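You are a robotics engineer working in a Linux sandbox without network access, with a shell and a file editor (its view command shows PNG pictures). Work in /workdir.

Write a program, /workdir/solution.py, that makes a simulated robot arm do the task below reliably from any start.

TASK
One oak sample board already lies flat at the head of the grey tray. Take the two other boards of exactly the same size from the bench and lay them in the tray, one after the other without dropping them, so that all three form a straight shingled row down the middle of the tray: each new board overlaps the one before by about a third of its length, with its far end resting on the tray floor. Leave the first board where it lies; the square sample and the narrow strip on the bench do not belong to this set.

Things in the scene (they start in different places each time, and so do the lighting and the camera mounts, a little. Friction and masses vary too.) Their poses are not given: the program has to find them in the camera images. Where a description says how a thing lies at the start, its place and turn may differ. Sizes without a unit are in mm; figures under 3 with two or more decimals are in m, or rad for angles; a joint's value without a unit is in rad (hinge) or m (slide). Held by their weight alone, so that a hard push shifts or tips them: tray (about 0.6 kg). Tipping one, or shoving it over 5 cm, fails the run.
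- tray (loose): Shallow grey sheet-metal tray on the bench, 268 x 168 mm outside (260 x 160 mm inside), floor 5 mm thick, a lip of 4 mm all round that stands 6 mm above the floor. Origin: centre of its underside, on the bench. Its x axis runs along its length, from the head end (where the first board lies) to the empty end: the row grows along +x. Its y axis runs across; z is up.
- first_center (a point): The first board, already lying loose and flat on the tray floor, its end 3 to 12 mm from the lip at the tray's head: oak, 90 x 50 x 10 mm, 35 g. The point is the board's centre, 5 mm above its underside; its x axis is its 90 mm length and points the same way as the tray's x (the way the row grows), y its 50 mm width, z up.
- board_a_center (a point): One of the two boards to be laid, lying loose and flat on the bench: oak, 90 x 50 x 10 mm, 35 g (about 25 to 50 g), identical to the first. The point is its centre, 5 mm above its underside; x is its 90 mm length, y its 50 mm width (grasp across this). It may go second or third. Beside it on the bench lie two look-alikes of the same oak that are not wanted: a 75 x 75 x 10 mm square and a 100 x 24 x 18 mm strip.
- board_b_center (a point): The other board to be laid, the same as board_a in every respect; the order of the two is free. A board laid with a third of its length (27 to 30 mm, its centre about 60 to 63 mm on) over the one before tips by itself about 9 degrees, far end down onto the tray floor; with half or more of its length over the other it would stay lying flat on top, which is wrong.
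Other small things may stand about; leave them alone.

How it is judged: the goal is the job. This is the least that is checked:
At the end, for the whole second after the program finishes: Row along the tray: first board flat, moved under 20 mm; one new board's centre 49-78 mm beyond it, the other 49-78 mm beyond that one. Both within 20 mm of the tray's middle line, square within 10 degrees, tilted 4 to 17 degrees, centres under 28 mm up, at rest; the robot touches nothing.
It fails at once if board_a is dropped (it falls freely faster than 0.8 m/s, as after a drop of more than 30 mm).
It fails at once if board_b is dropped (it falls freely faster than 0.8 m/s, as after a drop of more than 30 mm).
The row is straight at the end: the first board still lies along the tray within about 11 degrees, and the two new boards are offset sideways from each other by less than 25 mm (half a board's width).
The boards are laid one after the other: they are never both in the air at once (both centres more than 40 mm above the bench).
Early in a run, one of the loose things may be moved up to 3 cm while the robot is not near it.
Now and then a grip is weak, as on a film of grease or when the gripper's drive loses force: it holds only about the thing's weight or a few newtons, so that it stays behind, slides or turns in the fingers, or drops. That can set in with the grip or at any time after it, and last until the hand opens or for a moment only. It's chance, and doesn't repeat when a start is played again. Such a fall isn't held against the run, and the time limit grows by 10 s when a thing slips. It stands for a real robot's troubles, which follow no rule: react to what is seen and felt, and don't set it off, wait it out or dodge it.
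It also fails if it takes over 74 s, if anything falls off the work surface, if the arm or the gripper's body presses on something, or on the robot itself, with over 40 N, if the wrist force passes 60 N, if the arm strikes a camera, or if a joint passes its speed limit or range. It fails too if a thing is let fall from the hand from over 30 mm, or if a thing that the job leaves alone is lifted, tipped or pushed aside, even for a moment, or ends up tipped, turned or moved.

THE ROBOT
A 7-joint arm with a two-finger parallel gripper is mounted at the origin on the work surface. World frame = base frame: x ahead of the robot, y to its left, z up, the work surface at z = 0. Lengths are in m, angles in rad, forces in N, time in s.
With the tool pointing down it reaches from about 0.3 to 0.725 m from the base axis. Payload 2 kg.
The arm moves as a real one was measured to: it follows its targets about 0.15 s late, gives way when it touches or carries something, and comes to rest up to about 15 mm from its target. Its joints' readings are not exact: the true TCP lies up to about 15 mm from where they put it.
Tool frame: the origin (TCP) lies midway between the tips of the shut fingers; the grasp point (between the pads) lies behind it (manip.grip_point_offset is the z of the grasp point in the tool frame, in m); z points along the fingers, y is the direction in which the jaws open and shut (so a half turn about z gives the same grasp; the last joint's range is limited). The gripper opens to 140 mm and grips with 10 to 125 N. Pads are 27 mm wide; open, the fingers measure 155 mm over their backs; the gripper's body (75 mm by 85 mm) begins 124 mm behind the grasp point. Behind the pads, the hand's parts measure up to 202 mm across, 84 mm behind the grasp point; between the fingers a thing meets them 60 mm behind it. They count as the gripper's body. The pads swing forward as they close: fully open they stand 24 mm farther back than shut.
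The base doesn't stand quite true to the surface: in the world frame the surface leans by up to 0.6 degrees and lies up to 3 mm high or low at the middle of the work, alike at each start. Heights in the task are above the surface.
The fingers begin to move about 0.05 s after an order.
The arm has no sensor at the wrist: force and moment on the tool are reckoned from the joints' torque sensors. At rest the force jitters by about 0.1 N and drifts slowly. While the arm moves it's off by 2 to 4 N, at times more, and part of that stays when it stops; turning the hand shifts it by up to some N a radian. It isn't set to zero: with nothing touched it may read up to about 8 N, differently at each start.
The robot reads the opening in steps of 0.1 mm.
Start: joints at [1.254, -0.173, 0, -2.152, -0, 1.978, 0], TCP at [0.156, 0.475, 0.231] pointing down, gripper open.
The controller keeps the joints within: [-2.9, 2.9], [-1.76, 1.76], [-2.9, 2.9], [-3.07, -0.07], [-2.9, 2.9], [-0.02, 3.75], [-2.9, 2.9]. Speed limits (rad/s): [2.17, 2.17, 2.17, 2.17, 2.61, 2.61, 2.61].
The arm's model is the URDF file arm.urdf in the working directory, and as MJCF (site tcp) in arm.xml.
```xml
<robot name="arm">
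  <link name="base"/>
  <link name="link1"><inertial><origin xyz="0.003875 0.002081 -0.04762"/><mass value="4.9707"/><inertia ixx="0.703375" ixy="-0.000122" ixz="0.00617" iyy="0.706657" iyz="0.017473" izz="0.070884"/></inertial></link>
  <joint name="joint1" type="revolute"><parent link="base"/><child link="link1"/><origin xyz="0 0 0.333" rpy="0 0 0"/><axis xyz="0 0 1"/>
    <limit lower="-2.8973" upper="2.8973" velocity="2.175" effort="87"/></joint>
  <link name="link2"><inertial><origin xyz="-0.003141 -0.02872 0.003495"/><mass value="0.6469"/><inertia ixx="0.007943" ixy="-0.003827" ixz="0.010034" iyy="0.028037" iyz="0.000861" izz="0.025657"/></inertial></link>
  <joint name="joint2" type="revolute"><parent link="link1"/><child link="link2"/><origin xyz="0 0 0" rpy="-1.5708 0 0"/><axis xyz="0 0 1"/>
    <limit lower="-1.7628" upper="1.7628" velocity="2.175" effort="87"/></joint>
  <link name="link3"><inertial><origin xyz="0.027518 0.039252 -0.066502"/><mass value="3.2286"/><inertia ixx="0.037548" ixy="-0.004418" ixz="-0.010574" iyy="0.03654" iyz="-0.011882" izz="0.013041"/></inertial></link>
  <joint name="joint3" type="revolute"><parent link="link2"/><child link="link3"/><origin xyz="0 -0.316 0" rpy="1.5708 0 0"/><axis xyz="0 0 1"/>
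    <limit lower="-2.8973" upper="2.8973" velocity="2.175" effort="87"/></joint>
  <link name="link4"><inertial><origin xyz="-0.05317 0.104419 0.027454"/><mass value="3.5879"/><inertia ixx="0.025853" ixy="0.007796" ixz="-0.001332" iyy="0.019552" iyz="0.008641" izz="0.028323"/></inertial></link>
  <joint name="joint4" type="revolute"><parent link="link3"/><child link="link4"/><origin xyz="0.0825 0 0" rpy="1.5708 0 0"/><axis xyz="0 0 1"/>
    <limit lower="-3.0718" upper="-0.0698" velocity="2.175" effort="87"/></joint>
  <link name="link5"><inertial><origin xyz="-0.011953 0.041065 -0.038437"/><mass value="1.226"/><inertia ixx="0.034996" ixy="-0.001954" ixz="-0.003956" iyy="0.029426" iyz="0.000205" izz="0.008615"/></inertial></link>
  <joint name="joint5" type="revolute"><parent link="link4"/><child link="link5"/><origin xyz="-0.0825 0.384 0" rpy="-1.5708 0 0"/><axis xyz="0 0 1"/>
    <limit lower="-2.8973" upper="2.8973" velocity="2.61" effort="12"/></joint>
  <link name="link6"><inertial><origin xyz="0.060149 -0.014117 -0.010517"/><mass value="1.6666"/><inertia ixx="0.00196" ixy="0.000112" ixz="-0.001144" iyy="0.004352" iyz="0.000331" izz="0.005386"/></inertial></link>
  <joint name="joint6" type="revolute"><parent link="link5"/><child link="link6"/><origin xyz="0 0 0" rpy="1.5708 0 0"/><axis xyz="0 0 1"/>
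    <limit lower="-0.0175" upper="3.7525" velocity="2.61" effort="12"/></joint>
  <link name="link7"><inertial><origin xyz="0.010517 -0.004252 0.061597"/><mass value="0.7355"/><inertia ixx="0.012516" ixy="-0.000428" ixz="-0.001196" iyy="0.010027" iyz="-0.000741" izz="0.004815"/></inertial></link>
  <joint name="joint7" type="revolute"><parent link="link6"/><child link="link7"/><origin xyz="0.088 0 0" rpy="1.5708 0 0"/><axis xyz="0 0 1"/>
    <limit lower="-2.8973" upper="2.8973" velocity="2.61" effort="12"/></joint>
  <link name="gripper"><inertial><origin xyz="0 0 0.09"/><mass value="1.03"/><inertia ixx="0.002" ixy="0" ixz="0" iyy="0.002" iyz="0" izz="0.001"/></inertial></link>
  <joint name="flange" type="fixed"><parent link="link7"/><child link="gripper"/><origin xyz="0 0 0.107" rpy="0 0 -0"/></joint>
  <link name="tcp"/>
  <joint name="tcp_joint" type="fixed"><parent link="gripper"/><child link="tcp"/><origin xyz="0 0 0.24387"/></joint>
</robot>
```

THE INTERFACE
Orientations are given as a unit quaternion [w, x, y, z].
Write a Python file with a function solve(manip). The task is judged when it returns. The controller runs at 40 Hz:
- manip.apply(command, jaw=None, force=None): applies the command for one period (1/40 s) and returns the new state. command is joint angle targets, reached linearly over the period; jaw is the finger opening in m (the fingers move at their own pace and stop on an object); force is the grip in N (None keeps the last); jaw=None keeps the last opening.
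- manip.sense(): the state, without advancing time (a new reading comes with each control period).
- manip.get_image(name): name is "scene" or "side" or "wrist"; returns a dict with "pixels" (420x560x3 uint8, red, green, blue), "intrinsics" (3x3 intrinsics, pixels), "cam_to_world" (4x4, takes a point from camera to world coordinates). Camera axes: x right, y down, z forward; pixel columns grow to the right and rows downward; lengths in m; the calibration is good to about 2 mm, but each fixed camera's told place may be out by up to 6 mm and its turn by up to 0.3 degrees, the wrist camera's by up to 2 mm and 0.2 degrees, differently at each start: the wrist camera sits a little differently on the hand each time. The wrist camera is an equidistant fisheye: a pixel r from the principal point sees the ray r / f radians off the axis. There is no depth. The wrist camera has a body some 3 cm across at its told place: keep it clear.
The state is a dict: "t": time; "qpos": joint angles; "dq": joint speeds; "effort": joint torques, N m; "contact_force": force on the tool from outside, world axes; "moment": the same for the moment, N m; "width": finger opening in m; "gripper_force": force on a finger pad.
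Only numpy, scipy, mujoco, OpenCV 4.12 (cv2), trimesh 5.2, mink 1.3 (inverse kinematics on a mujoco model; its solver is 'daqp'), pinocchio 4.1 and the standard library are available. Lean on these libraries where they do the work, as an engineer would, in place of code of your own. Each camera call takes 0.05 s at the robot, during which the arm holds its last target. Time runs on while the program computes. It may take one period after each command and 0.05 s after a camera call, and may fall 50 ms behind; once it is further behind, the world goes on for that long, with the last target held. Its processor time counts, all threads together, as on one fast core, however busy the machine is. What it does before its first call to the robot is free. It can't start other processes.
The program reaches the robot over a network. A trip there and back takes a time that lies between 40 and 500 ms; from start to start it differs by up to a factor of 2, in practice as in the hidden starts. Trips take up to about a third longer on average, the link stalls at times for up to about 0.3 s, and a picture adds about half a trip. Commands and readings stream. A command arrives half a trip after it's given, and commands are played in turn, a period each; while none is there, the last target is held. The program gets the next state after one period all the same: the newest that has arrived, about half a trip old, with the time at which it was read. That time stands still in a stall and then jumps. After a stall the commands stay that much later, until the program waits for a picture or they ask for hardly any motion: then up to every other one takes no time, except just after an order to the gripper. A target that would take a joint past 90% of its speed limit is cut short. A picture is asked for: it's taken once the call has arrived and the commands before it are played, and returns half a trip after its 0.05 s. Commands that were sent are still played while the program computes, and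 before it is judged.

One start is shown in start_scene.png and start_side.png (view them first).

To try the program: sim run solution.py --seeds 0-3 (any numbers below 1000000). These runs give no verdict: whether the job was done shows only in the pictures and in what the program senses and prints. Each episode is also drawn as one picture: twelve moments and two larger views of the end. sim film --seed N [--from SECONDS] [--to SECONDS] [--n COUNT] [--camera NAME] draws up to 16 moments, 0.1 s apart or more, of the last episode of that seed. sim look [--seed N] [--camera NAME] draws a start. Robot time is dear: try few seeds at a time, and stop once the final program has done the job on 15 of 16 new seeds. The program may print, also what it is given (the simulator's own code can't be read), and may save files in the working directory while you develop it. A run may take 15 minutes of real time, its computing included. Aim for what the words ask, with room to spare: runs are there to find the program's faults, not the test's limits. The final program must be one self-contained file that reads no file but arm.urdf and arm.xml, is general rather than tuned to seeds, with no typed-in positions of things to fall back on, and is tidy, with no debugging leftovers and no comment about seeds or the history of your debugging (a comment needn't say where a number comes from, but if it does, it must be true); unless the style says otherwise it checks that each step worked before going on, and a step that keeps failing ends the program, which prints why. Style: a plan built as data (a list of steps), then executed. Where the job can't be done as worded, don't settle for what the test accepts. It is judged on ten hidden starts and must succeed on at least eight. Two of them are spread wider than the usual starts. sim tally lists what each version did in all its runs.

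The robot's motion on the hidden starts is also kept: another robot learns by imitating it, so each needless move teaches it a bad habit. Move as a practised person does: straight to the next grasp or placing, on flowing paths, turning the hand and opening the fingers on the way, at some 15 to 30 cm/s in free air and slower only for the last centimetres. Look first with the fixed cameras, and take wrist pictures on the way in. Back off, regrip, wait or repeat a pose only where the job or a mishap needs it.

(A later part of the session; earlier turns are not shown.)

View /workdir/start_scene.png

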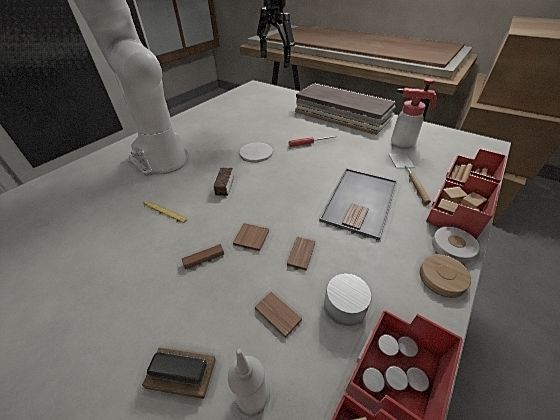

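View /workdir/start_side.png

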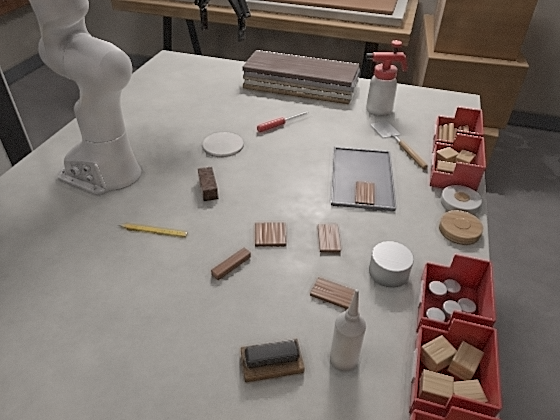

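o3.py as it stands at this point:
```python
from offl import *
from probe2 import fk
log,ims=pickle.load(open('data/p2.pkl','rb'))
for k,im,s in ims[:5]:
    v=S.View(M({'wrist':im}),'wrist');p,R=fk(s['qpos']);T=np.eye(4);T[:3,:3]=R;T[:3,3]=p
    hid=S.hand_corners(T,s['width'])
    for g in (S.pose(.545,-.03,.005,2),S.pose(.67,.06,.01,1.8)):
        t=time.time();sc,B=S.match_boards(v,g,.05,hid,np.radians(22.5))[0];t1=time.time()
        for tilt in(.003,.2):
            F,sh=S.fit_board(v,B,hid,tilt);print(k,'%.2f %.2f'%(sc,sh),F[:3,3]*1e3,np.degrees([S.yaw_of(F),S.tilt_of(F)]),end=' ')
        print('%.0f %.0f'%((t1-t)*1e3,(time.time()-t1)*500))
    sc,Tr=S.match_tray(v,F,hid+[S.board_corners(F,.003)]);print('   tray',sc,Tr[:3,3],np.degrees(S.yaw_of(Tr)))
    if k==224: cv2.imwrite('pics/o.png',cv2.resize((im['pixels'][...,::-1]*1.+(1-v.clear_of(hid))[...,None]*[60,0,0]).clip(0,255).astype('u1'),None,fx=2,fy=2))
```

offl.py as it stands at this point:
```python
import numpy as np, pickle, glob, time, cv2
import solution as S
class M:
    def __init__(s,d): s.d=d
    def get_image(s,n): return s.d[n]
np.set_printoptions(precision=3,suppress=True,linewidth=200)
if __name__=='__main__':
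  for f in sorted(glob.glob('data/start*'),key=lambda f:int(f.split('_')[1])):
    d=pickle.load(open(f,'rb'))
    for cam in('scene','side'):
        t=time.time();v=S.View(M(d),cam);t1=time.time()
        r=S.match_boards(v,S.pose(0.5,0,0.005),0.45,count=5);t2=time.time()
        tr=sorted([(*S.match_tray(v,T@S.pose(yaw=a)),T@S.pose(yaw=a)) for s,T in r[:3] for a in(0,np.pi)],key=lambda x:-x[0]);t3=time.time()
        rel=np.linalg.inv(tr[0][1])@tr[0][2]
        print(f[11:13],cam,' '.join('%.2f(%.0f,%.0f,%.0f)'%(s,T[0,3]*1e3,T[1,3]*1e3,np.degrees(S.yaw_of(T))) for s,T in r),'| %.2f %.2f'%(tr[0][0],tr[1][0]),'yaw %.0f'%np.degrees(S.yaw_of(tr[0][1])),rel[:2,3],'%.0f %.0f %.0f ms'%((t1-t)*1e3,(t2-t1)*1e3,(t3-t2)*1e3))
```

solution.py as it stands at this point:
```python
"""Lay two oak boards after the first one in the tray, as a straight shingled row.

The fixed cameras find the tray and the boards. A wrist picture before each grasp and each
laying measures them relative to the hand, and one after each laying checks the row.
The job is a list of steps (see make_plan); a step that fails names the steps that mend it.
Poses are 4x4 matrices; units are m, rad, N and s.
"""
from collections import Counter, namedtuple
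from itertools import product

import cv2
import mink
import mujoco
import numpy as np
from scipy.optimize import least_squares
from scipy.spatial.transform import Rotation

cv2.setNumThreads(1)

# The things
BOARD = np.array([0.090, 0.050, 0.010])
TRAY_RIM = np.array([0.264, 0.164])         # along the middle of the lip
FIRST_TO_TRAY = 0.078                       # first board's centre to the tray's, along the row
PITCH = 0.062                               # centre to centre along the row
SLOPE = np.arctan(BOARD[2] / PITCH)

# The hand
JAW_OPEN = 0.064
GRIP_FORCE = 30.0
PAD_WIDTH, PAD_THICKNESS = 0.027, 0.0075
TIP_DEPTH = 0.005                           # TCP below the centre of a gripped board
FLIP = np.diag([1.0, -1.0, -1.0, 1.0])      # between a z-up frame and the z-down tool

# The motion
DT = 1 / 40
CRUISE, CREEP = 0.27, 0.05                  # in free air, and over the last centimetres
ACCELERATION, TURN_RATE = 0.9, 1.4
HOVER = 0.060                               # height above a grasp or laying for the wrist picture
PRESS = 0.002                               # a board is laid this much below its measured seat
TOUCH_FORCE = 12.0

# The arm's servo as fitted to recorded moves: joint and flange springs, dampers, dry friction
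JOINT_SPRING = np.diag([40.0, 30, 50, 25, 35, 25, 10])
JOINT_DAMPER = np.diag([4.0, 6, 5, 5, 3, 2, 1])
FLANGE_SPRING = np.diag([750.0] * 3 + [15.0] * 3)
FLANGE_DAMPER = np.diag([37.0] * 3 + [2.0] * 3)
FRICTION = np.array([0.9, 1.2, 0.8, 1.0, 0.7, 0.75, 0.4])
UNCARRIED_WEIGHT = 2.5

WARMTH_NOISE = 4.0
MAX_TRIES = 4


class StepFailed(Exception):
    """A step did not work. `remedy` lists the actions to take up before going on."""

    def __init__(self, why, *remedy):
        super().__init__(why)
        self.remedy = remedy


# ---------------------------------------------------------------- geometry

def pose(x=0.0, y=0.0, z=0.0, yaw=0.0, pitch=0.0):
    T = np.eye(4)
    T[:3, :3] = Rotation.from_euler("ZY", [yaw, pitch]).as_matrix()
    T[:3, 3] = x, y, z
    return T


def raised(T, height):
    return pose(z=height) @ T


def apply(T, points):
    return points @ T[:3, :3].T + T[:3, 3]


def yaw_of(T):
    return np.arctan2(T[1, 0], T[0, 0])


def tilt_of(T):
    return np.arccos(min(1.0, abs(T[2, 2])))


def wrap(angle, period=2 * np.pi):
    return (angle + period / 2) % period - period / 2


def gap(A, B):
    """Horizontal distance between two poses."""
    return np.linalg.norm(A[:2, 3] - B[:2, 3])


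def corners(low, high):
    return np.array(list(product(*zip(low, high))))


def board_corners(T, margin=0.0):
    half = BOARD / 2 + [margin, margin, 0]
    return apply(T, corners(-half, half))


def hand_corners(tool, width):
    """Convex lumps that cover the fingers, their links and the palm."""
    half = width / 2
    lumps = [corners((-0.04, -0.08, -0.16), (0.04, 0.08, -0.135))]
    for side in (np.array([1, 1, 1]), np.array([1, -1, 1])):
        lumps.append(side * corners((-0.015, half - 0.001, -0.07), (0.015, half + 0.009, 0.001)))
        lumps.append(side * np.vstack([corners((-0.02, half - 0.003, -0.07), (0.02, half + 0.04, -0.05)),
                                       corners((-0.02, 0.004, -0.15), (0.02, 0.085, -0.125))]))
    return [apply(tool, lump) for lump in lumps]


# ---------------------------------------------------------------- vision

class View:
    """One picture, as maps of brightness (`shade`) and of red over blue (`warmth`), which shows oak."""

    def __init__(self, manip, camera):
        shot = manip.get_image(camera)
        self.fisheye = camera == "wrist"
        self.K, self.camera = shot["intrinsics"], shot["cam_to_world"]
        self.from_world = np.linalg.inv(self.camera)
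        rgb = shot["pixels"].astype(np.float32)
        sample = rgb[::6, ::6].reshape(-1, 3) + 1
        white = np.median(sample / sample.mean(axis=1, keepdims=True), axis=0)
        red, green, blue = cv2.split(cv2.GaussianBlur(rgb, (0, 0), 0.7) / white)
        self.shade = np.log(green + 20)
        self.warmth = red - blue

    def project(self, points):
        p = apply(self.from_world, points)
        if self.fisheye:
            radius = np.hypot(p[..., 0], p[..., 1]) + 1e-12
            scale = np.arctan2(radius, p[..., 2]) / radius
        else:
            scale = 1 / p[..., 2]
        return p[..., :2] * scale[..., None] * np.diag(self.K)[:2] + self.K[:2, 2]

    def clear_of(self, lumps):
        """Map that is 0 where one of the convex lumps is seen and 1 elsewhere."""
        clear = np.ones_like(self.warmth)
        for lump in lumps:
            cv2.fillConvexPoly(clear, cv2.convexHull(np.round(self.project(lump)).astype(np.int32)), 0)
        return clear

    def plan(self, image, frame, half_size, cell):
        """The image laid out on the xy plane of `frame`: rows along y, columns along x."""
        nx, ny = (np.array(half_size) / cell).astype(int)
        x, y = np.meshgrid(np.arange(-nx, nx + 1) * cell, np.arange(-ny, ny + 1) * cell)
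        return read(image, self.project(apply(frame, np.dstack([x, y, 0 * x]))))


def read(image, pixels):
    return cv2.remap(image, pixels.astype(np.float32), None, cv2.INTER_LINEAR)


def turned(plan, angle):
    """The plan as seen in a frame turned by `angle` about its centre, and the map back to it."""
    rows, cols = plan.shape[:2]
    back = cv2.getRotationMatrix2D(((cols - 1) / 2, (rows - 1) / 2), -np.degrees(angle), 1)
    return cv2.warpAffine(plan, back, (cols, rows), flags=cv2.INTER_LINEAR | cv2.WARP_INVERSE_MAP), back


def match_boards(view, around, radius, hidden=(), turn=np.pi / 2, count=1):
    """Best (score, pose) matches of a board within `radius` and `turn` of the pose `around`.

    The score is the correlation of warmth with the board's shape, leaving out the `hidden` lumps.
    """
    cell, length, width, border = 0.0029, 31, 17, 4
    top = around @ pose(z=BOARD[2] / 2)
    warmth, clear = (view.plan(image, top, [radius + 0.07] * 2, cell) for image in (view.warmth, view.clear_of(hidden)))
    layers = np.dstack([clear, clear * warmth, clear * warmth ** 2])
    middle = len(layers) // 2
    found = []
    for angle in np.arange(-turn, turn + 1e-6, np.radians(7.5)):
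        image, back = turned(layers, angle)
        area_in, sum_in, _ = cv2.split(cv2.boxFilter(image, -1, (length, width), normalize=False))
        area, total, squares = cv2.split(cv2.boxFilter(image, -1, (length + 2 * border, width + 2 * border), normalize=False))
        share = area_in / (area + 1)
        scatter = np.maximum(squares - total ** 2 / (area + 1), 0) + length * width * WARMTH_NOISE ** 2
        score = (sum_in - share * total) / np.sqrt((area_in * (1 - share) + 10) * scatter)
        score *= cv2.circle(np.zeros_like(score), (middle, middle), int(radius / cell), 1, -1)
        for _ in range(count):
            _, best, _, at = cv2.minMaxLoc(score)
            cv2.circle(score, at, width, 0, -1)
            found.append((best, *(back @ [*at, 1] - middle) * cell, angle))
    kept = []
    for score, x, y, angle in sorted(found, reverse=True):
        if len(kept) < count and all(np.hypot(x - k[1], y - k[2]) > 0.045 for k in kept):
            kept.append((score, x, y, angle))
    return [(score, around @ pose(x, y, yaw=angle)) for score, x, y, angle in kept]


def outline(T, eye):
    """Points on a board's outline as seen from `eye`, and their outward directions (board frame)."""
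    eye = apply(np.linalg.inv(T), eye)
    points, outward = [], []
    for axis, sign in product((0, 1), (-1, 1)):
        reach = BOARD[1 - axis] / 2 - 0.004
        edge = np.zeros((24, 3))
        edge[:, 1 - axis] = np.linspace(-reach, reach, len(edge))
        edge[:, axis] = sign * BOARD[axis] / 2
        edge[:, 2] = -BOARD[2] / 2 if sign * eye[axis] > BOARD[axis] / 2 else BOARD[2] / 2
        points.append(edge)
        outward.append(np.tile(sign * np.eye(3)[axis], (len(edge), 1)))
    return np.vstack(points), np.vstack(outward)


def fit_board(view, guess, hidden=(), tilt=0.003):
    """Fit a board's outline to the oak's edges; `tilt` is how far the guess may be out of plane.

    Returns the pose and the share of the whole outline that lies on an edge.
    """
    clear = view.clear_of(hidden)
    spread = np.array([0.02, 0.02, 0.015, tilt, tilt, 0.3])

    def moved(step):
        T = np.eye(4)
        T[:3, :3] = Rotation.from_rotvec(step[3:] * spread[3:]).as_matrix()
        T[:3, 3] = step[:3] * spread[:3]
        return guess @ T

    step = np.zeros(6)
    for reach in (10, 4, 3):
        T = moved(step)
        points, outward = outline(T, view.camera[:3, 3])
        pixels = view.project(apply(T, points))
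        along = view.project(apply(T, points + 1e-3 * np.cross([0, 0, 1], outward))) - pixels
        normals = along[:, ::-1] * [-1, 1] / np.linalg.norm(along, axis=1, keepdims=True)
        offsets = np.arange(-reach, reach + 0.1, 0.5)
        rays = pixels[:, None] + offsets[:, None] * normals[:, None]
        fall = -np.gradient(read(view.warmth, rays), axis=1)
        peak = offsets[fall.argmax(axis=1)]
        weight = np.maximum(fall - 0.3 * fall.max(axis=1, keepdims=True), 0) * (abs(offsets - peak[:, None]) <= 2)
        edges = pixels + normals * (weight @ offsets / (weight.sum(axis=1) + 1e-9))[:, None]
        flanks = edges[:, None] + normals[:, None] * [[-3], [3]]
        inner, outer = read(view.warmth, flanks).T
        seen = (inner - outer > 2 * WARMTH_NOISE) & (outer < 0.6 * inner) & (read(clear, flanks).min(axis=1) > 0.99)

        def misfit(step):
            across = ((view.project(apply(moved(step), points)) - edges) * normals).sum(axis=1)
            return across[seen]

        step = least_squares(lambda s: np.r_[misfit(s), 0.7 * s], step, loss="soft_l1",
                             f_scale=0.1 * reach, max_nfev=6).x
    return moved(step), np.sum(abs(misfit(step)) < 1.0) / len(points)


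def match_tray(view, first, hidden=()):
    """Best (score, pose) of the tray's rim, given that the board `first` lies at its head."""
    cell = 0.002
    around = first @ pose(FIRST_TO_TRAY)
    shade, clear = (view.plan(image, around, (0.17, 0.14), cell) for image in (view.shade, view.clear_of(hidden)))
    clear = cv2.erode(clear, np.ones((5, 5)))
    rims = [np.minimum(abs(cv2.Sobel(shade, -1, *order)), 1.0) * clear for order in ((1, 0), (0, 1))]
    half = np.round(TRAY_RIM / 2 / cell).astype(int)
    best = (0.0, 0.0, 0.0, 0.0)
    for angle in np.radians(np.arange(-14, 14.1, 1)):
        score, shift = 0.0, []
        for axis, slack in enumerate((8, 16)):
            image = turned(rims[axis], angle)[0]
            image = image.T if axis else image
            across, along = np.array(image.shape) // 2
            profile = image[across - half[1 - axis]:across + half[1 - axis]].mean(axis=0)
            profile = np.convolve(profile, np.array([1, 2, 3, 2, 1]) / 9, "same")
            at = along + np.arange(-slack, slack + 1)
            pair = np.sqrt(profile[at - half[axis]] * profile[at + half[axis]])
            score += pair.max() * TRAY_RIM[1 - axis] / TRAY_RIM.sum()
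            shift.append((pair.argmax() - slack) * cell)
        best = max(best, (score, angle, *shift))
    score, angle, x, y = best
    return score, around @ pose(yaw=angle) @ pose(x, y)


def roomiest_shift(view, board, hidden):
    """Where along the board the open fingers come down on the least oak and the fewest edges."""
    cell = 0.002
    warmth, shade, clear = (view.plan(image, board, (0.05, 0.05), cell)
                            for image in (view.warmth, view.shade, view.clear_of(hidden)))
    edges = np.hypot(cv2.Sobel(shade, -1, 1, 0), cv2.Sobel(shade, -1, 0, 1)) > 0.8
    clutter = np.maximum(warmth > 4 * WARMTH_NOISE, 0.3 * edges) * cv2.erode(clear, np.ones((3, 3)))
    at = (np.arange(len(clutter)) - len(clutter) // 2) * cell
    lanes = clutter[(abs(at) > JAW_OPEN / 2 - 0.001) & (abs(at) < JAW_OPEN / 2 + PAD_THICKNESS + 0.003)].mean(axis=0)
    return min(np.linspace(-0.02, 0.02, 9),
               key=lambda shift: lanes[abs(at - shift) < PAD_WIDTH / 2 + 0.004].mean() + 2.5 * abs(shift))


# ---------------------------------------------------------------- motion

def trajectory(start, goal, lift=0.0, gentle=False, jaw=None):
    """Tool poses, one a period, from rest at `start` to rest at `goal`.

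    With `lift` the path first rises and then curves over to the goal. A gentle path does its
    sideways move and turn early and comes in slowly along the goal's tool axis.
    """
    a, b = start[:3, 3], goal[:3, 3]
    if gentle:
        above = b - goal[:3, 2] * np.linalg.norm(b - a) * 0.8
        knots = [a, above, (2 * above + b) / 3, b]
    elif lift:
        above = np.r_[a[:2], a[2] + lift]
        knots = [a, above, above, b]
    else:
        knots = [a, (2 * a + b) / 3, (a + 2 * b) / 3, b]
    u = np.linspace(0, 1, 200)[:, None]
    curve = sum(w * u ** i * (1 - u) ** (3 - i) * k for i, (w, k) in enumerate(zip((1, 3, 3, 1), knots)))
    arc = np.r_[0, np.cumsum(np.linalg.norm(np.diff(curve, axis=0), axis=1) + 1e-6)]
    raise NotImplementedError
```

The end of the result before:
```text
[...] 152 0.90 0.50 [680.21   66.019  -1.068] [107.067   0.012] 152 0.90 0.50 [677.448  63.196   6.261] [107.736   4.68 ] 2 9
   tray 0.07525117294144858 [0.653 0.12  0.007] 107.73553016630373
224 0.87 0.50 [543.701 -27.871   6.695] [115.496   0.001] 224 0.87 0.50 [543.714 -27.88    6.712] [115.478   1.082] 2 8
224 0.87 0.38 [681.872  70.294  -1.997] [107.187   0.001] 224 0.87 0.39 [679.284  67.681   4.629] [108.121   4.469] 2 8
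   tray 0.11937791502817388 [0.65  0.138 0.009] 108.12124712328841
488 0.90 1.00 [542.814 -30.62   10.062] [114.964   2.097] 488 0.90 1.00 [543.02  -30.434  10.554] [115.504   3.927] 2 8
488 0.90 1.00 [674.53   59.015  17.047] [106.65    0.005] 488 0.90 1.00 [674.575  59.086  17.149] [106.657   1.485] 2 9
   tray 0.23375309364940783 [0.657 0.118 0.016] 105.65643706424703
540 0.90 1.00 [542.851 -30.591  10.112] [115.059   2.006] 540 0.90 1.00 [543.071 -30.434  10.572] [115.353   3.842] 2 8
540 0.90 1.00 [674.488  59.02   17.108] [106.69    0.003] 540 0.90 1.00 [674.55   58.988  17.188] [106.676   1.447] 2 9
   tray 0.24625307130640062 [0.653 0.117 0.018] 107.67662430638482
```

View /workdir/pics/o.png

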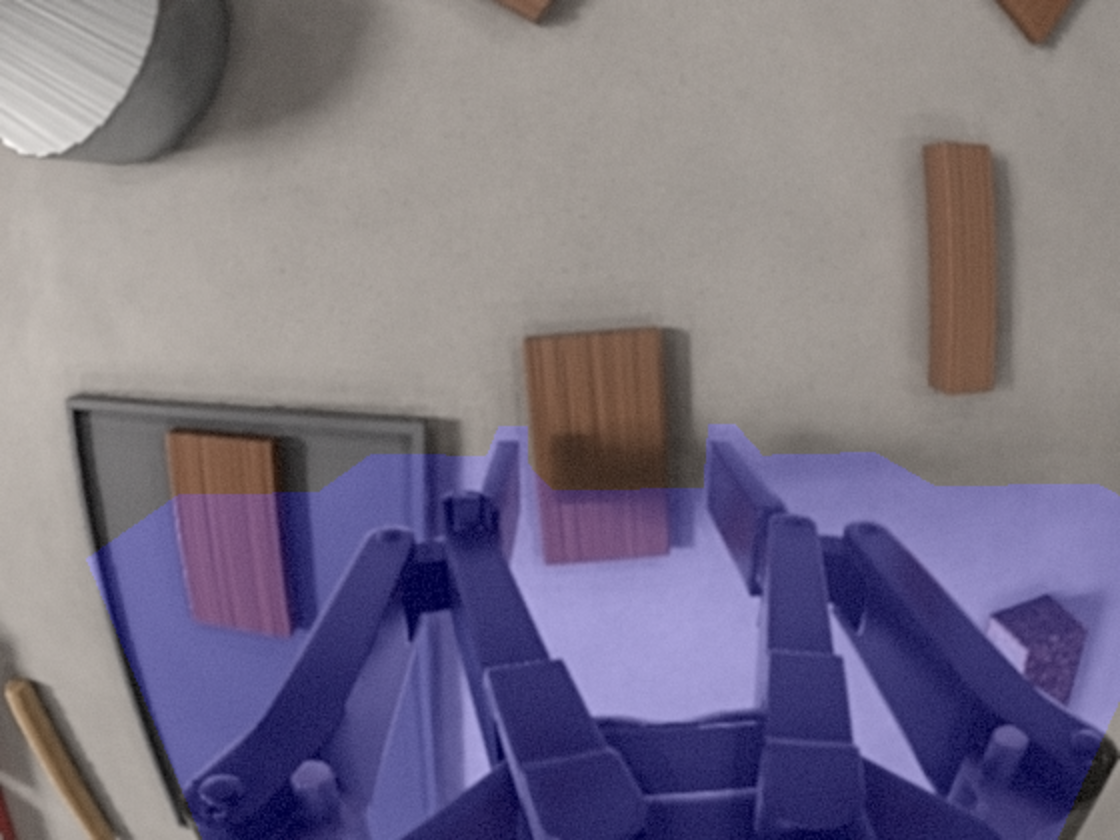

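```bash
cd /workdir; cat > edl.py <<'E'
s=open('solution.py').read()
def rep(a,b):
    global s
    assert s.count(a)==1,(s.count(a),a)
    s=s.replace(a,b)
def cut(a,b,new):
    global s
    i=s.index(a);j=s.index(b,i) if b else len(s)
    s=s[:i]+new+s[j:]
def save(): open('solution.py','w').write(s)
E
cat > ed.py <<'E'
from edl import *
rep('corners((-0.04, -0.08, -0.16), (0.04, 0.08, -0.135))','corners((-0.002, -0.08, -0.16), (0.04, 0.08, -0.135))')
rep('''np.vstack([corners((-0.02, half - 0.003, -0.07), (0.02, half + 0.04, -0.05)),
                                       corners((-0.02, 0.004, -0.15), (0.02, 0.085, -0.125))]))''','''np.vstack([corners((-0.014, half - 0.003, -0.07), (0.014, half + 0.032, -0.055)),
                                       corners((-0.002, 0.006, -0.14), (0.02, 0.07, -0.135))]))''')
rep("        self.warmth = red - blue\n","""        too_red = np.maximum(red - green - 0.8 * np.maximum(red - blue, 0) - WARMTH_NOISE, 0)
        self.warmth = np.maximum(red - blue - 6 * too_red, np.minimum(red - blue, 0))
""")
rep("PITCH = 0.062 ","PITCH = 0.0615")
rep("SLOPE = np.arctan(BOARD[2] / PITCH)","SLOPE = np.arcsin(BOARD[2] / PITCH)\nSEAT_RISE = BOARD[0] / 2 * np.sin(SLOPE)    # a laid board's centre above the first's")
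rep("import least_squares\n","import least_squares\n")
rep("MAX_TRIES = 4","GOOD_MATCH = 0.72\nMAX_TRIES = 4")
rep("def match_tray(",'''def locate_board(view, around, radius, hidden, turn=np.pi / 2, may_tilt=False):
    """The pose of the board near `around` in a wrist picture, or None if there is none."""
    score, guess = match_boards(view, around, radius, hidden, turn)[0]
    if score < GOOD_MATCH:
        return None
    board, share = fit_board(view, guess, hidden, tilt=0.15 if may_tilt else 0.003)
    if may_tilt and tilt_of(np.linalg.inv(guess) @ board) < np.radians(4.5):
        board, share = fit_board(view, guess, hidden)
    return board if share > 0.25 and abs(board[2, 3] - around[2, 3]) < 0.04 else None


def spot_boards(views, hidden=()):
    """Poses of the boards on the bench that the fixed cameras see, the surest first."""
    spots = []
    for view in views:
        for score, board in match_boards(view, pose(0.5, 0, BOARD[2] / 2), 0.48, hidden, count=7):
            if REACH[0] < np.hypot(*board[:2, 3]) < REACH[1]:
                twin = next((spot for spot in spots if gap(spot[0][1], board) < 0.03), None)
                if twin:
                    twin.append((score, board))
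                else:
                    spots.append([(score, board)])
    rated = []
    for spot in spots:
        scores = [score for score, _ in spot]
        board = max(spot, key=lambda sight: sight[0])[1]
        if max(scores) > GOOD_MATCH:
            rated.append((max(scores) + 0.2 * sum(scores), board))
    return [board for _, board in sorted(rated, key=lambda item: -item[0])]


def match_tray(''')
rep("HOVER = 0.060","REACH = (0.28, 0.78)                        # boards are looked for this far from the base axis\nHOVER = 0.060")
rep("from scipy.optimize","from scipy.ndimage import gaussian_filter1d\nfrom scipy.optimize")
cut("def trajectory",None,'''def heading(T):
    """The tool's yaw, counted so that the last joint stays within one turn."""
    bearing = np.arctan2(T[1, 3], T[0, 3])
    return bearing + wrap(yaw_of(T) - bearing)


def facing(board, yaw):
    """The board's pose or its half-turned twin: the one the wrist reaches, nearest to `yaw`."""
    bearing = np.arctan2(board[1, 3], board[0, 3])
    return min((board, board @ pose(yaw=np.pi)),
               key=lambda T: abs(heading(T) - yaw) + 10 * (abs(heading(T) - bearing) > 2.6))


def smoothstep(u):
    u = np.clip(u, 0, 1)
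    return u * u * (3 - 2 * u)


class Path:
    """A smooth tool motion from rest to rest.

    With `lift` it rises first and curves over to the goal. With `land` it lines up early and
    comes down slowly on the goal.
    """

    def __init__(self, start, goal, lift=0.0, land=False):
        a, b = start[:3, 3], goal[:3, 3]
        if land:
            drop = np.array([0, 0, max(a[2] - b[2], 0)])
            knots = [a, b + 0.9 * drop, b + 0.6 * drop, b]
        else:
            knots = [a, a + [0, 0, lift], (a + [0, 0, lift] + b) / 2 if not lift else a + [0, 0, lift], b]
        u = np.linspace(0, 1, 300)[:, None]
        self.curve = sum(w * u ** i * (1 - u) ** (3 - i) * k for i, (w, k) in enumerate(zip((1, 3, 3, 1), knots)))
        self.arc = np.r_[0, np.cumsum(np.linalg.norm(np.diff(self.curve, axis=0), axis=1) + 1e-6)]
        length = self.arc[-1]

        self.start = start[:3, :3]
        self.spin = heading(goal) - heading(start)
        self.lean = Rotation.from_matrix(self.start.T @ (pose(yaw=-self.spin) @ goal)[:3, :3]).as_rotvec()
        begin = min(0.6 * lift, 0.5 * length)
        self.turned = smoothstep((self.arc - begin) / (0.65 * length if land else length - begin))
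        turn_per_metre = np.gradient(self.turned, self.arc) * (abs(self.spin) + np.linalg.norm(self.lean))

        left = length - self.arc
        speed = np.minimum(CRUISE, TURN_RATE / (turn_per_metre + 1e-6))
        speed = np.minimum(speed, np.sqrt(2 * ACCELERATION * np.minimum(self.arc, left)))
        if land:
            speed = np.minimum(speed, np.sqrt(CREEP ** 2 + ACCELERATION * np.maximum(left - 0.012, 0)))
        times = np.r_[0, np.cumsum(2 * np.diff(self.arc) / (speed[1:] + speed[:-1]))]
        ticks = np.arange(-4, times[-1] / DT + 5) * DT
        self.progress = gaussian_filter1d(np.interp(ticks, times, self.arc), 2, mode="nearest", radius=4)
        self.ticks = len(ticks)

    def at(self, tick):
        arc = np.interp(tick, np.arange(self.ticks), self.progress)
        turned = np.interp(arc, self.arc, self.turned)
        T = pose(*(np.interp(arc, self.arc, axis) for axis in self.curve.T), yaw=turned * self.spin)
        T[:3, :3] = T[:3, :3] @ self.start @ Rotation.from_rotvec(turned * self.lean).as_matrix()
        return T


class Arm:
    """Follows paths, leading the soft servo by what friction, damping and inertia hold it back."""

    def __init__(self, manip):
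        self.manip = manip
        self.model = mujoco.MjModel.from_xml_path("arm.xml")
        self.kinematics = mink.Configuration(self.model)
        self.reach = mink.FrameTask("tcp", "site", position_cost=1.0, orientation_cost=0.5)
        self.elbow = mink.PostureTask(self.model, cost=[0, 0, 0.3, 0, 0, 0, 0])
        self.state = manip.sense()
        self.q = self.state["qpos"].copy()      # where the joints are meant to be
        self.elbow.set_target(self.q)
        self.sliding = np.zeros(7)              # the way each joint last moved, -1 to 1
        self.trim = -self.servo(self.q, np.zeros(7), np.zeros(7))[1]

    def tool_at(self, q):
        self.kinematics.update(q)
        return self.kinematics.get_transform_frame_to_world("tcp", "site").as_matrix()

    @property
    def tool(self):
        """The tool's pose by the latest joint readings."""
        return self.tool_at(self.state["qpos"])

    def joints_for(self, tool, q):
        self.kinematics.update(q)
        self.reach.set_target(mink.SE3.from_matrix(tool))
        for _ in range(2):
            step = mink.solve_ik(self.kinematics, [self.reach, self.elbow], 1.0, "daqp", damping=1e-6)
            self.kinematics.integrate_inplace(step, 1.0)
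        return self.kinematics.q

    def servo(self, q, speed, acceleration):
        """The servo's stiffness at q, and the torque it has to give for this motion."""
        self.kinematics.update(q)
        data, J, inertial = self.kinematics.data, np.zeros((6, 7)), np.zeros(7)
        mujoco.mj_jacBody(self.model, data, J[:3], J[3:], self.model.body("gripper").id)
        mujoco.mj_makeM(self.model, data)
        mujoco.mj_mulM(self.model, data, inertial, acceleration)
        torque = (JOINT_DAMPER + J.T @ FLANGE_DAMPER @ J) @ speed + inertial
        torque += FRICTION * self.sliding + UNCARRIED_WEIGHT * J[2]
        return JOINT_SPRING + J.T @ FLANGE_SPRING @ J, torque

    def send(self, speed=np.zeros(7), acceleration=np.zeros(7), jaw=None):
        stiffness, torque = self.servo(self.q, speed, acceleration)
        self.state = self.manip.apply(self.q + np.linalg.solve(stiffness, torque + self.trim), jaw, GRIP_FORCE)

    def move(self, goal, jaw=None, stop_if=None, braking=8, **shape):
        """Move to `goal`. If stop_if(state) comes true, stop within `braking` periods and return False."""
        path = Path(self.tool_at(self.q), goal, **shape)
        tick, rate, stopping, ahead = 0.0, 1.0, False, self.q
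        while tick < path.ticks and rate > 0:
            tick += rate
            behind, self.q = self.q, ahead
            ahead = self.joints_for(path.at(tick), self.q)
            self.sliding = np.clip(self.sliding + np.clip((ahead - self.q) / 5e-4, -0.5, 0.5), -1, 1)
            self.send((ahead - behind) / (2 * DT), (ahead - 2 * self.q + behind) / DT ** 2, jaw)
            stopping = stopping or bool(stop_if and stop_if(self.state))
            rate -= stopping / braking
        self.send()
        return not stopping

    def land(self, goal, stop_if=None):
        """Come down on `goal`, stopping early if the hand meets something."""
        free = self.state["contact_force"]

        def stop(state):
            return np.linalg.norm(state["contact_force"] - free) > TOUCH_FORCE or (stop_if and stop_if(state))

        return self.move(goal, land=True, stop_if=stop, braking=2)

    def set_jaw(self, jaw):
        """Open or close the fingers and wait until they have done so."""
        before, widths = self.state["width"], []
        for _ in range(60):
            self.send(jaw=jaw)
            widths.append((self.state["t"], self.state["width"]))
            now, width = widths[-1]
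            recent = [w for t, w in widths if t >= now - 0.06]
            moved = abs(width - before) > 0.002 or abs(width - jaw) < 0.002
            if moved and len({t for t, _ in widths[-3:]}) > 2 and np.ptp(recent) < 0.0005:
                break

    def look(self):
        """A wrist picture and the lumps of the hand in it. Also takes up what the arm is off by."""
        view = View(self.manip, "wrist")
        self.state = self.manip.sense()
        stiffness = self.servo(self.q, np.zeros(7), np.zeros(7))[0]
        self.trim += stiffness @ (self.q - self.state["qpos"])
        self.q = self.state["qpos"].copy()
        return view, hand_corners(self.tool, self.state["width"])


# ---------------------------------------------------------------- the job

def is_empty(state):
    return state["width"] < BOARD[1] - 0.008


def grip_on(board, shift=0.0):
    return board @ pose(shift, 0, -TIP_DEPTH) @ FLIP


class Job:
    """What is known of the scene, and the steps. Each step takes the slot in the row (1 or 2)."""

    def __init__(self, manip):
        self.manip, self.arm = manip, Arm(manip)
        self.first = None           # the first board
        self.tray = None            # the tray, in the first board's frame
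        self.laid = []              # the boards laid so far, in the first board's frame
        self.loose = []             # the boards still to lay; loose[0] is being worked on
        self.doubt = 0.05           # how far loose[0] may be from where it is thought to be
        self.grip = None            # the tool, in the frame of the board it takes or holds

    def row(self):
        return [self.first] + [self.first @ board for board in self.laid]

    def other_boards(self):
        return [board_corners(board, 0.003) for board in self.row() + self.loose[1:]]

    def seat(self, slot):
        """Where the board of this slot belongs: the row runs from the first board onto the middle line."""
        tray = self.first @ self.tray
        first, last = (np.linalg.inv(tray) @ self.row()[i] for i in (0, -1))
        return tray @ pose(last[0, 3] + PITCH, first[1, 3] * (1 - slot / 2), SEAT_RISE, pitch=SLOPE)

    def laying_pose(self, slot):
        seat = self.seat(slot)
        return facing(seat, heading(seat)) @ self.grip

    def fixed_views(self):
        return [View(self.manip, camera) for camera in ("scene", "side")]

    def survey(self, _):
        """Find the tray and the three boards with the fixed cameras."""
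        views = self.fixed_views()
        boards = spot_boards(views)[:3]
        if len(boards) < 3:
            raise StepFailed("the fixed cameras do not show three boards", "survey")
        choices = [(*match_tray(views[0], board @ pose(yaw=turn)), i) for i, board in enumerate(boards) for turn in (0, np.pi)]
        score, tray, i = max(choices, key=lambda choice: choice[0])
        if score < 0.35:
            raise StepFailed("none of the boards lies at the head of a tray", "survey")
        self.first = pose(*boards.pop(i)[:2, 3], z=0.010, yaw=yaw_of(tray))
        self.tray = pose(FIRST_TO_TRAY)
        self.loose = sorted(boards, key=lambda board: gap(board, tray))

    def search(self, _):
        """Lift the hand out of the way and find a lost board with the fixed cameras."""
        self.arm.move(raised(self.arm.tool, max(0.2 - self.arm.tool[2, 3], 0.01)), JAW_OPEN)
        known = self.row() + self.loose[1:]
        boards = [board for board in spot_boards(self.fixed_views(), self.other_boards())
                  if all(gap(board, other) > 0.025 for other in known)]
        if not boards:
            raise StepFailed("the board is nowhere to be seen", "search", *LAY_BOARD)
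        self.loose[0], self.doubt = min(boards, key=lambda board: gap(board, self.loose[0])), 0.05

    def approach(self, slot):
        """Bring the open hand over the board and measure it."""
        for _ in range(2):
            board = facing(self.loose[0], heading(self.seat(slot)))
            self.arm.move(raised(grip_on(board), HOVER), JAW_OPEN)
            view, hand = self.arm.look()
            hidden = hand + self.other_boards()
            found = locate_board(view, board, self.doubt, hidden, may_tilt=True)
            if found is None:
                raise StepFailed("the board is not under the hand", "search", *LAY_BOARD)
            self.loose[0], self.doubt = found, 0.05
            if gap(found, board) < 0.05 and abs(wrap(yaw_of(found) - yaw_of(board))) < 0.5:
                break
        self.loose[0] = facing(found, heading(self.arm.tool))
        self.grip = grip_on(np.eye(4), roomiest_shift(view, self.loose[0], hand))

    def grasp(self, _):
        """Come down astride the board and close on it."""
        goal = self.loose[0] @ self.grip
        self.arm.land(goal)
        if self.arm.tool[2, 3] - goal[2, 3] < 0.006 or True:
            self.arm.set_jaw(0.0)
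        if abs(self.arm.state["width"] - BOARD[1]) > 0.004:
            self.arm.set_jaw(JAW_OPEN)
            raise StepFailed("the fingers did not close on the board's width", *LAY_BOARD)

    def carry(self, slot):
        """Carry the board over its seat; measure the row, the tray and the board in the hand."""
        lost_at = []

        def slipped(state):
            if is_empty(state):
                lost_at.append(self.arm.tool)
            return is_empty(state)

        self.arm.move(raised(self.laying_pose(slot), HOVER - 0.01), lift=HOVER + 0.01, stop_if=slipped)
        if not lost_at:
            view, hand = self.arm.look()
        if lost_at or slipped(self.arm.state):
            self.loose[0], self.doubt = pose(*lost_at[0][:2, 3], BOARD[2] / 2, yaw_of(lost_at[0])), 0.12
            raise StepFailed("the board slipped from the fingers", *LAY_BOARD)
        tool = self.arm.tool
        held = tool @ np.linalg.inv(self.grip)
        found = locate_board(view, held, 0.02, hand + [board_corners(b, 0.003) for b in self.row()], 0.0, may_tilt=True)
        if found is not None:
            held, self.grip = found, np.linalg.inv(found) @ tool
        self.measure_row(view, hand + [board_corners(held, 0.003)])

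    def measure_row(self, view, hidden, radius=0.05):
        first = locate_board(view, self.first, radius, hidden + [board_corners(b, 0.003) for b in self.row()[1:]], np.radians(15))
        if first is None:
            raise StepFailed("the first board cannot be made out")
        self.first = first
        if not self.laid:
            score, tray = match_tray(view, first, hidden + [board_corners(first, 0.005)])
            self.tray = np.linalg.inv(first) @ tray

    def lay(self, slot):
        """Set the board down on its seat and let go."""
        self.arm.land(raised(self.laying_pose(slot), -PRESS), stop_if=is_empty)
        self.arm.set_jaw(JAW_OPEN)

    def check(self, slot):
        """Rise from the board and see that it lies on its seat."""
        self.arm.move(raised(self.laying_pose(slot), HOVER), lift=0.02)
        view, hand = self.arm.look()
        seat = self.seat(slot)
        board = locate_board(view, seat, 0.08, hand + self.other_boards(), may_tilt=True)
        if board is None:
            raise StepFailed("the board is not in the row", "search", *LAY_BOARD)
        off = np.linalg.inv(seat) @ board
        if gap(board, seat) > 0.008 or abs(yaw_of(off)) > np.radians(5):
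            self.loose[0] = board
            raise StepFailed("the board lies off its seat", *LAY_BOARD)
        self.laid.append(np.linalg.inv(self.first) @ board)
        self.loose.pop(0)


Step = namedtuple("Step", "action slot")
LAY_BOARD = ("approach", "grasp", "carry", "lay", "check")


def make_plan():
    return [Step("survey", 0)] + [Step(action, slot) for slot in (1, 2) for action in LAY_BOARD]


def solve(manip):
    job, plan, failures = Job(manip), make_plan(), Counter()
    while plan:
        step = plan.pop(0)
        try:
            getattr(job, step.action)(step.slot)
        except StepFailed as failure:
            failures[step] += 1
            print(f"{step.action} (slot {step.slot}) failed: {failure}")
            if not failure.remedy or failures[step] >= MAX_TRIES:
                print("Giving up.")
                return
            later = [other for other in plan if other.slot != step.slot]
            plan = [Step(action, step.slot) for action in failure.remedy] + later
    print("The three boards lie in a shingled row.")
''')
save()
E
python ed.py
cat > wrap.py <<'E'
# development wrapper: appended to solution.py to log a run
import pickle as _pk, os as _os, time as _time
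_solve=solve
def solve(manip):
    np.set_printoptions(precision=1,suppress=True,linewidth=200)
    L=dict(ticks=[],ims=[],ev=[]);G={}
    def P(T): return 'None' if T is None else '%s y%.1f t%.1f'%(T[:3,3]*1e3,np.degrees(yaw_of(T)),np.degrees(tilt_of(T)))
    class Mp:
        def sense(s): return manip.sense()
        def apply(s,c,j=None,f=None):
            st=manip.apply(c,j,f);L['ticks'].append((np.array(c),G['job'].arm.q.copy(),j,st));return st
        def get_image(s,n):
            im=manip.get_image(n);st=manip.sense();L['ims'].append((len(L['ticks']),n,im,st))
            if n=='wrist':
                a=G['job'].arm;print('   look err',(a.tool_at(st['qpos'])-a.tool_at(a.q))[:3,3]*1e3,(st['qpos']-a.q)*1e3)
            return im
    g=globals()
    _lb=g['locate_board'];_mb=g['match_boards'];_fb=g['fit_board'];_mt=g['match_tray']
    def mb(v,*a,**k):
        r=_mb(v,*a,**k);G['sc']=r[0][0];G['fits']=[];return r
    def fb(v,*a,**k):
        r=_fb(v,*a,**k);G['fits'].append('%.2f/%.1f/z%.1f'%(r[1],np.degrees(tilt_of(np.linalg.inv(a[0])@r[0])),r[0][2,3]*1e3));return r
    def lb(v,around,*a,**k):
        r=_lb(v,around,*a,**k);L['ev'].append((len(L['ims'])-1,around,a,k,r))
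        print('   locate %.2f'%G['sc'],G['fits'],P(r),'| rel',P(None if r is None else np.linalg.inv(around)@r));return r
    def mt(v,f,*a,**k):
        r=_mt(v,f,*a,**k)
        if v.fisheye or r[0]>.35: print('   tray %.2f first in tray'%r[0],P(np.linalg.inv(r[1])@f))
        return r
    g.update(locate_board=lb,match_boards=mb,fit_board=fb,match_tray=mt)
    for n in ('survey','search')+LAY_BOARD:
        def w(self,slot,f=getattr(Job,n),n=n):
            G['job']=self;f0=self.arm.state['contact_force']
            try: f(self,slot)
            finally:
                a=self.arm;st=a.state
                print('%s %d t=%.1f w=%.1f gf=%.0f'%(n,slot,st['t'],st['width']*1e3,st['gripper_force']),*(('err',(a.tool-a.tool_at(a.q))[:3,3]*1e3,'dF',st['contact_force']-f0,'shift %.0f'%(self.grip[0,3]*1e3)) if n in('grasp','lay') else ()))
        setattr(Job,n,w)
    try: _solve(Mp())
    finally:
        f='data/run_%d_%d.pkl'%(_time.time()%1e6,_os.getpid());_pk.dump(L,open(f,'wb'));print(f)
E
cat > go.sh <<'E'
cat solution.py wrap.py > dev.py; sim run dev.py --seeds $1
E
python o3.py | grep tray; python offl.py | cut -c1-120 | head -8; bash go.sh 1
```

```text
   tray 0.15974046255435584 [0.653 0.122 0.007] 107.19556638314452
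   tray 0.17333307130265993 [0.653 0.121 0.007] 108.12983371890793
   tray 0.1461155692774771 [0.649 0.14  0.007] 107.64417292981183
   tray 0.3605493171451401 [0.644 0.127 0.015] 106.65651216146144
   tray 0.29584416856414647 [0.649 0.116 0.018] 105.67632682428946
0_ scene 0.88(664,-197,-7) 0.87(668,69,-75) 0.86(543,-29,-60) 0.66(245,47,-60) 0.62(459,-308,15) | 0.69 0.25 yaw 108 [-0
0_ side 0.88(661,-202,-7) 0.87(669,63,-75) 0.87(545,-32,-67) 0.68(255,53,-60) 0.66(284,9,-60) | 0.63 0.24 yaw 108 [-0.07
1_ scene 0.86(433,-279,60) 0.85(627,-101,53) 0.82(546,114,75) 0.62(449,-90,38) 0.60(234,54,-60) | 0.75 0.27 yaw 70 [-0.0
1_ side 0.86(436,-285,60) 0.85(629,-105,45) 0.82(550,110,75) 0.69(249,63,-60) 0.66(278,13,-60) | 0.76 0.29 yaw 71 [-0.07
2_ scene 0.88(590,-104,0) 0.87(553,-207,30) 0.86(590,44,90) 0.71(420,-253,68) 0.68(245,47,-60) | 0.71 0.28 yaw 93 [-0.07
2_ side 0.86(593,41,90) 0.86(552,-211,30) 0.79(593,-113,0) 0.68(259,52,-60) 0.65(285,7,-60) | 0.60 0.28 yaw 93 [-0.082 -
3_ scene 0.88(552,-360,68) 0.87(682,-107,68) 0.86(606,83,75) 0.67(242,52,-60) 0.64(342,387,38) | 0.80 0.31 yaw 74 [-0.07
3_ side 0.89(557,-363,68) 0.86(612,81,75) 0.85(687,-109,68) 0.70(260,56,-60) 0.64(286,11,-60) | 0.79 0.29 yaw 75 [-0.076
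seed 1: ran (19.16 s, 0.29 s of it while the program computed)
  peaks (forces smoothed over 0.04 s; joint_speed as a share of its limit): {'wrist_N': 16.41, 'joint_speed': 0.42}
  printed:
       tray 0.69 first in tray [-75.9  -7.9   0. ] y-3.0 t0.0
    survey 0 t=0.0 w=140.0 gf=0
       look err [-2.7 -0.4 -3.2] [-1.   4.7 -0.  -1.2 -0.  -1.9 -0.2]
       locate 0.92 ['0.98/1.9/z5.8', '0.98/0.0/z4.5'] [543.4 -28.6   4.5] y115.4 t0.0 | rel [ 3.4 -0.2 -0.5] y2.9 t0.0
    approach 1 t=3.8 w=64.1 gf=0
    grasp 1 t=5.1 w=48.2 gf=31 err [1.2 0.2 4.2] dF [ 0.5 -1.7  3.8] shift 0
       look err [ 1.3  2.4 -0.7] [ 0.7 -0.4 -0.2 -3.8  4.6 11.  -7.3]
       locate 0.84 ['0.27/0.8/z60.3', '0.27/0.0/z60.0'] [652.1 125.6  60. ] y108.7 t9.1 | rel [ 2.2 -1.1 -6.3] y0.4 t0.0
       locate 0.91 ['0.61/0.0/z18.7'] [675.6  60.2  18.7] y106.7 t0.0 | rel [-5.  -5.2  8.7] y-1.3 t0.0
       tray 0.24 first in tray [-61.8  -7.4  -0. ] y4.0 t0.0
    carry 1 t=6.7 w=47.6 gf=36
    lay 1 t=7.9 w=63.9 gf=0 err [-1.3 -1.2  0.6] dF [ 1.3 -2.   0.7] shift -2
       look err [ 1.3 -0.6  0.4] [ 0.1  2.5  0.3  4.6 -4.5 -1.8  8.1]
       locate 0.91 ['0.57/1.3/z25.2', '0.57/0.0/z25.4'] [658.1 115.5  25.4] y102.3 t9.4 | rel [-3.5  1.2 -1.2] y-0.4 t0.0
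    check 1 t=8.9 w=64.1 gf=0
       look err [-0.3 -1.   0.7] [-1.2 -3.2  0.3 -3.9 -1.7  2.9  0.1]
       locate 0.90 ['0.79/2.2/z8.8', '0.79/0.0/z8.0'] [ 652.6 -226.6    8. ] y-11.7 t0.0 | rel [ -7.7 -30.7   3. ] y-4.2 t0.0
    approach 2 t=11.3 w=64.1 gf=0
    grasp 2 t=12.7 w=48.2 gf=30 err [-0.9 -2.6  1.6] dF [-0.8  2.3  3. ] shift 0
       look err [-1.5  1.4 -1.1] [ 1.   0.7 -0.4 -0.9  6.1 -0.4 -9. ]
       locate 0.85 ['0.31/0.4/z73.6', '0.30/0.0/z73.3'] [641.2 178.3  73.3] y103.3 t9.1 | rel [ 2.1 -1.  -1.3] y0.2 t0.0
       locate 0.93 ['0.53/0.0/z20.3'] [675.9  60.1  20.3] y106.0 t0.0 | rel [-0.2 -0.2  1.6] y-0.7 t0.0
    carry 2 t=15.4 w=48.2 gf=30
    lay 2 t=16.7 w=63.9 gf=0 err [-1.4 -1.2  0.4] dF [-1.  -0.3  3.5] shift -2
       look err [ 1.2 -0.4  0.4] [ 1.1  2.6 -0.5  4.9 -4.3 -2.6  8.9]
       locate 0.91 ['0.55/2.3/z28.4', '0.55/0.0/z27.5'] [643.6 171.   27.5] y102.1 t9.4 | rel [-4.1  1.  -0.8] y0.0 t0.0
    check 2 t=17.8 w=64.1 gf=0
    The three boards lie in a shingled row.
    data/run_214994_3946.pkl
seed 1 drawn, picture: /workdir/pics/film_14_1.png
1 run
```

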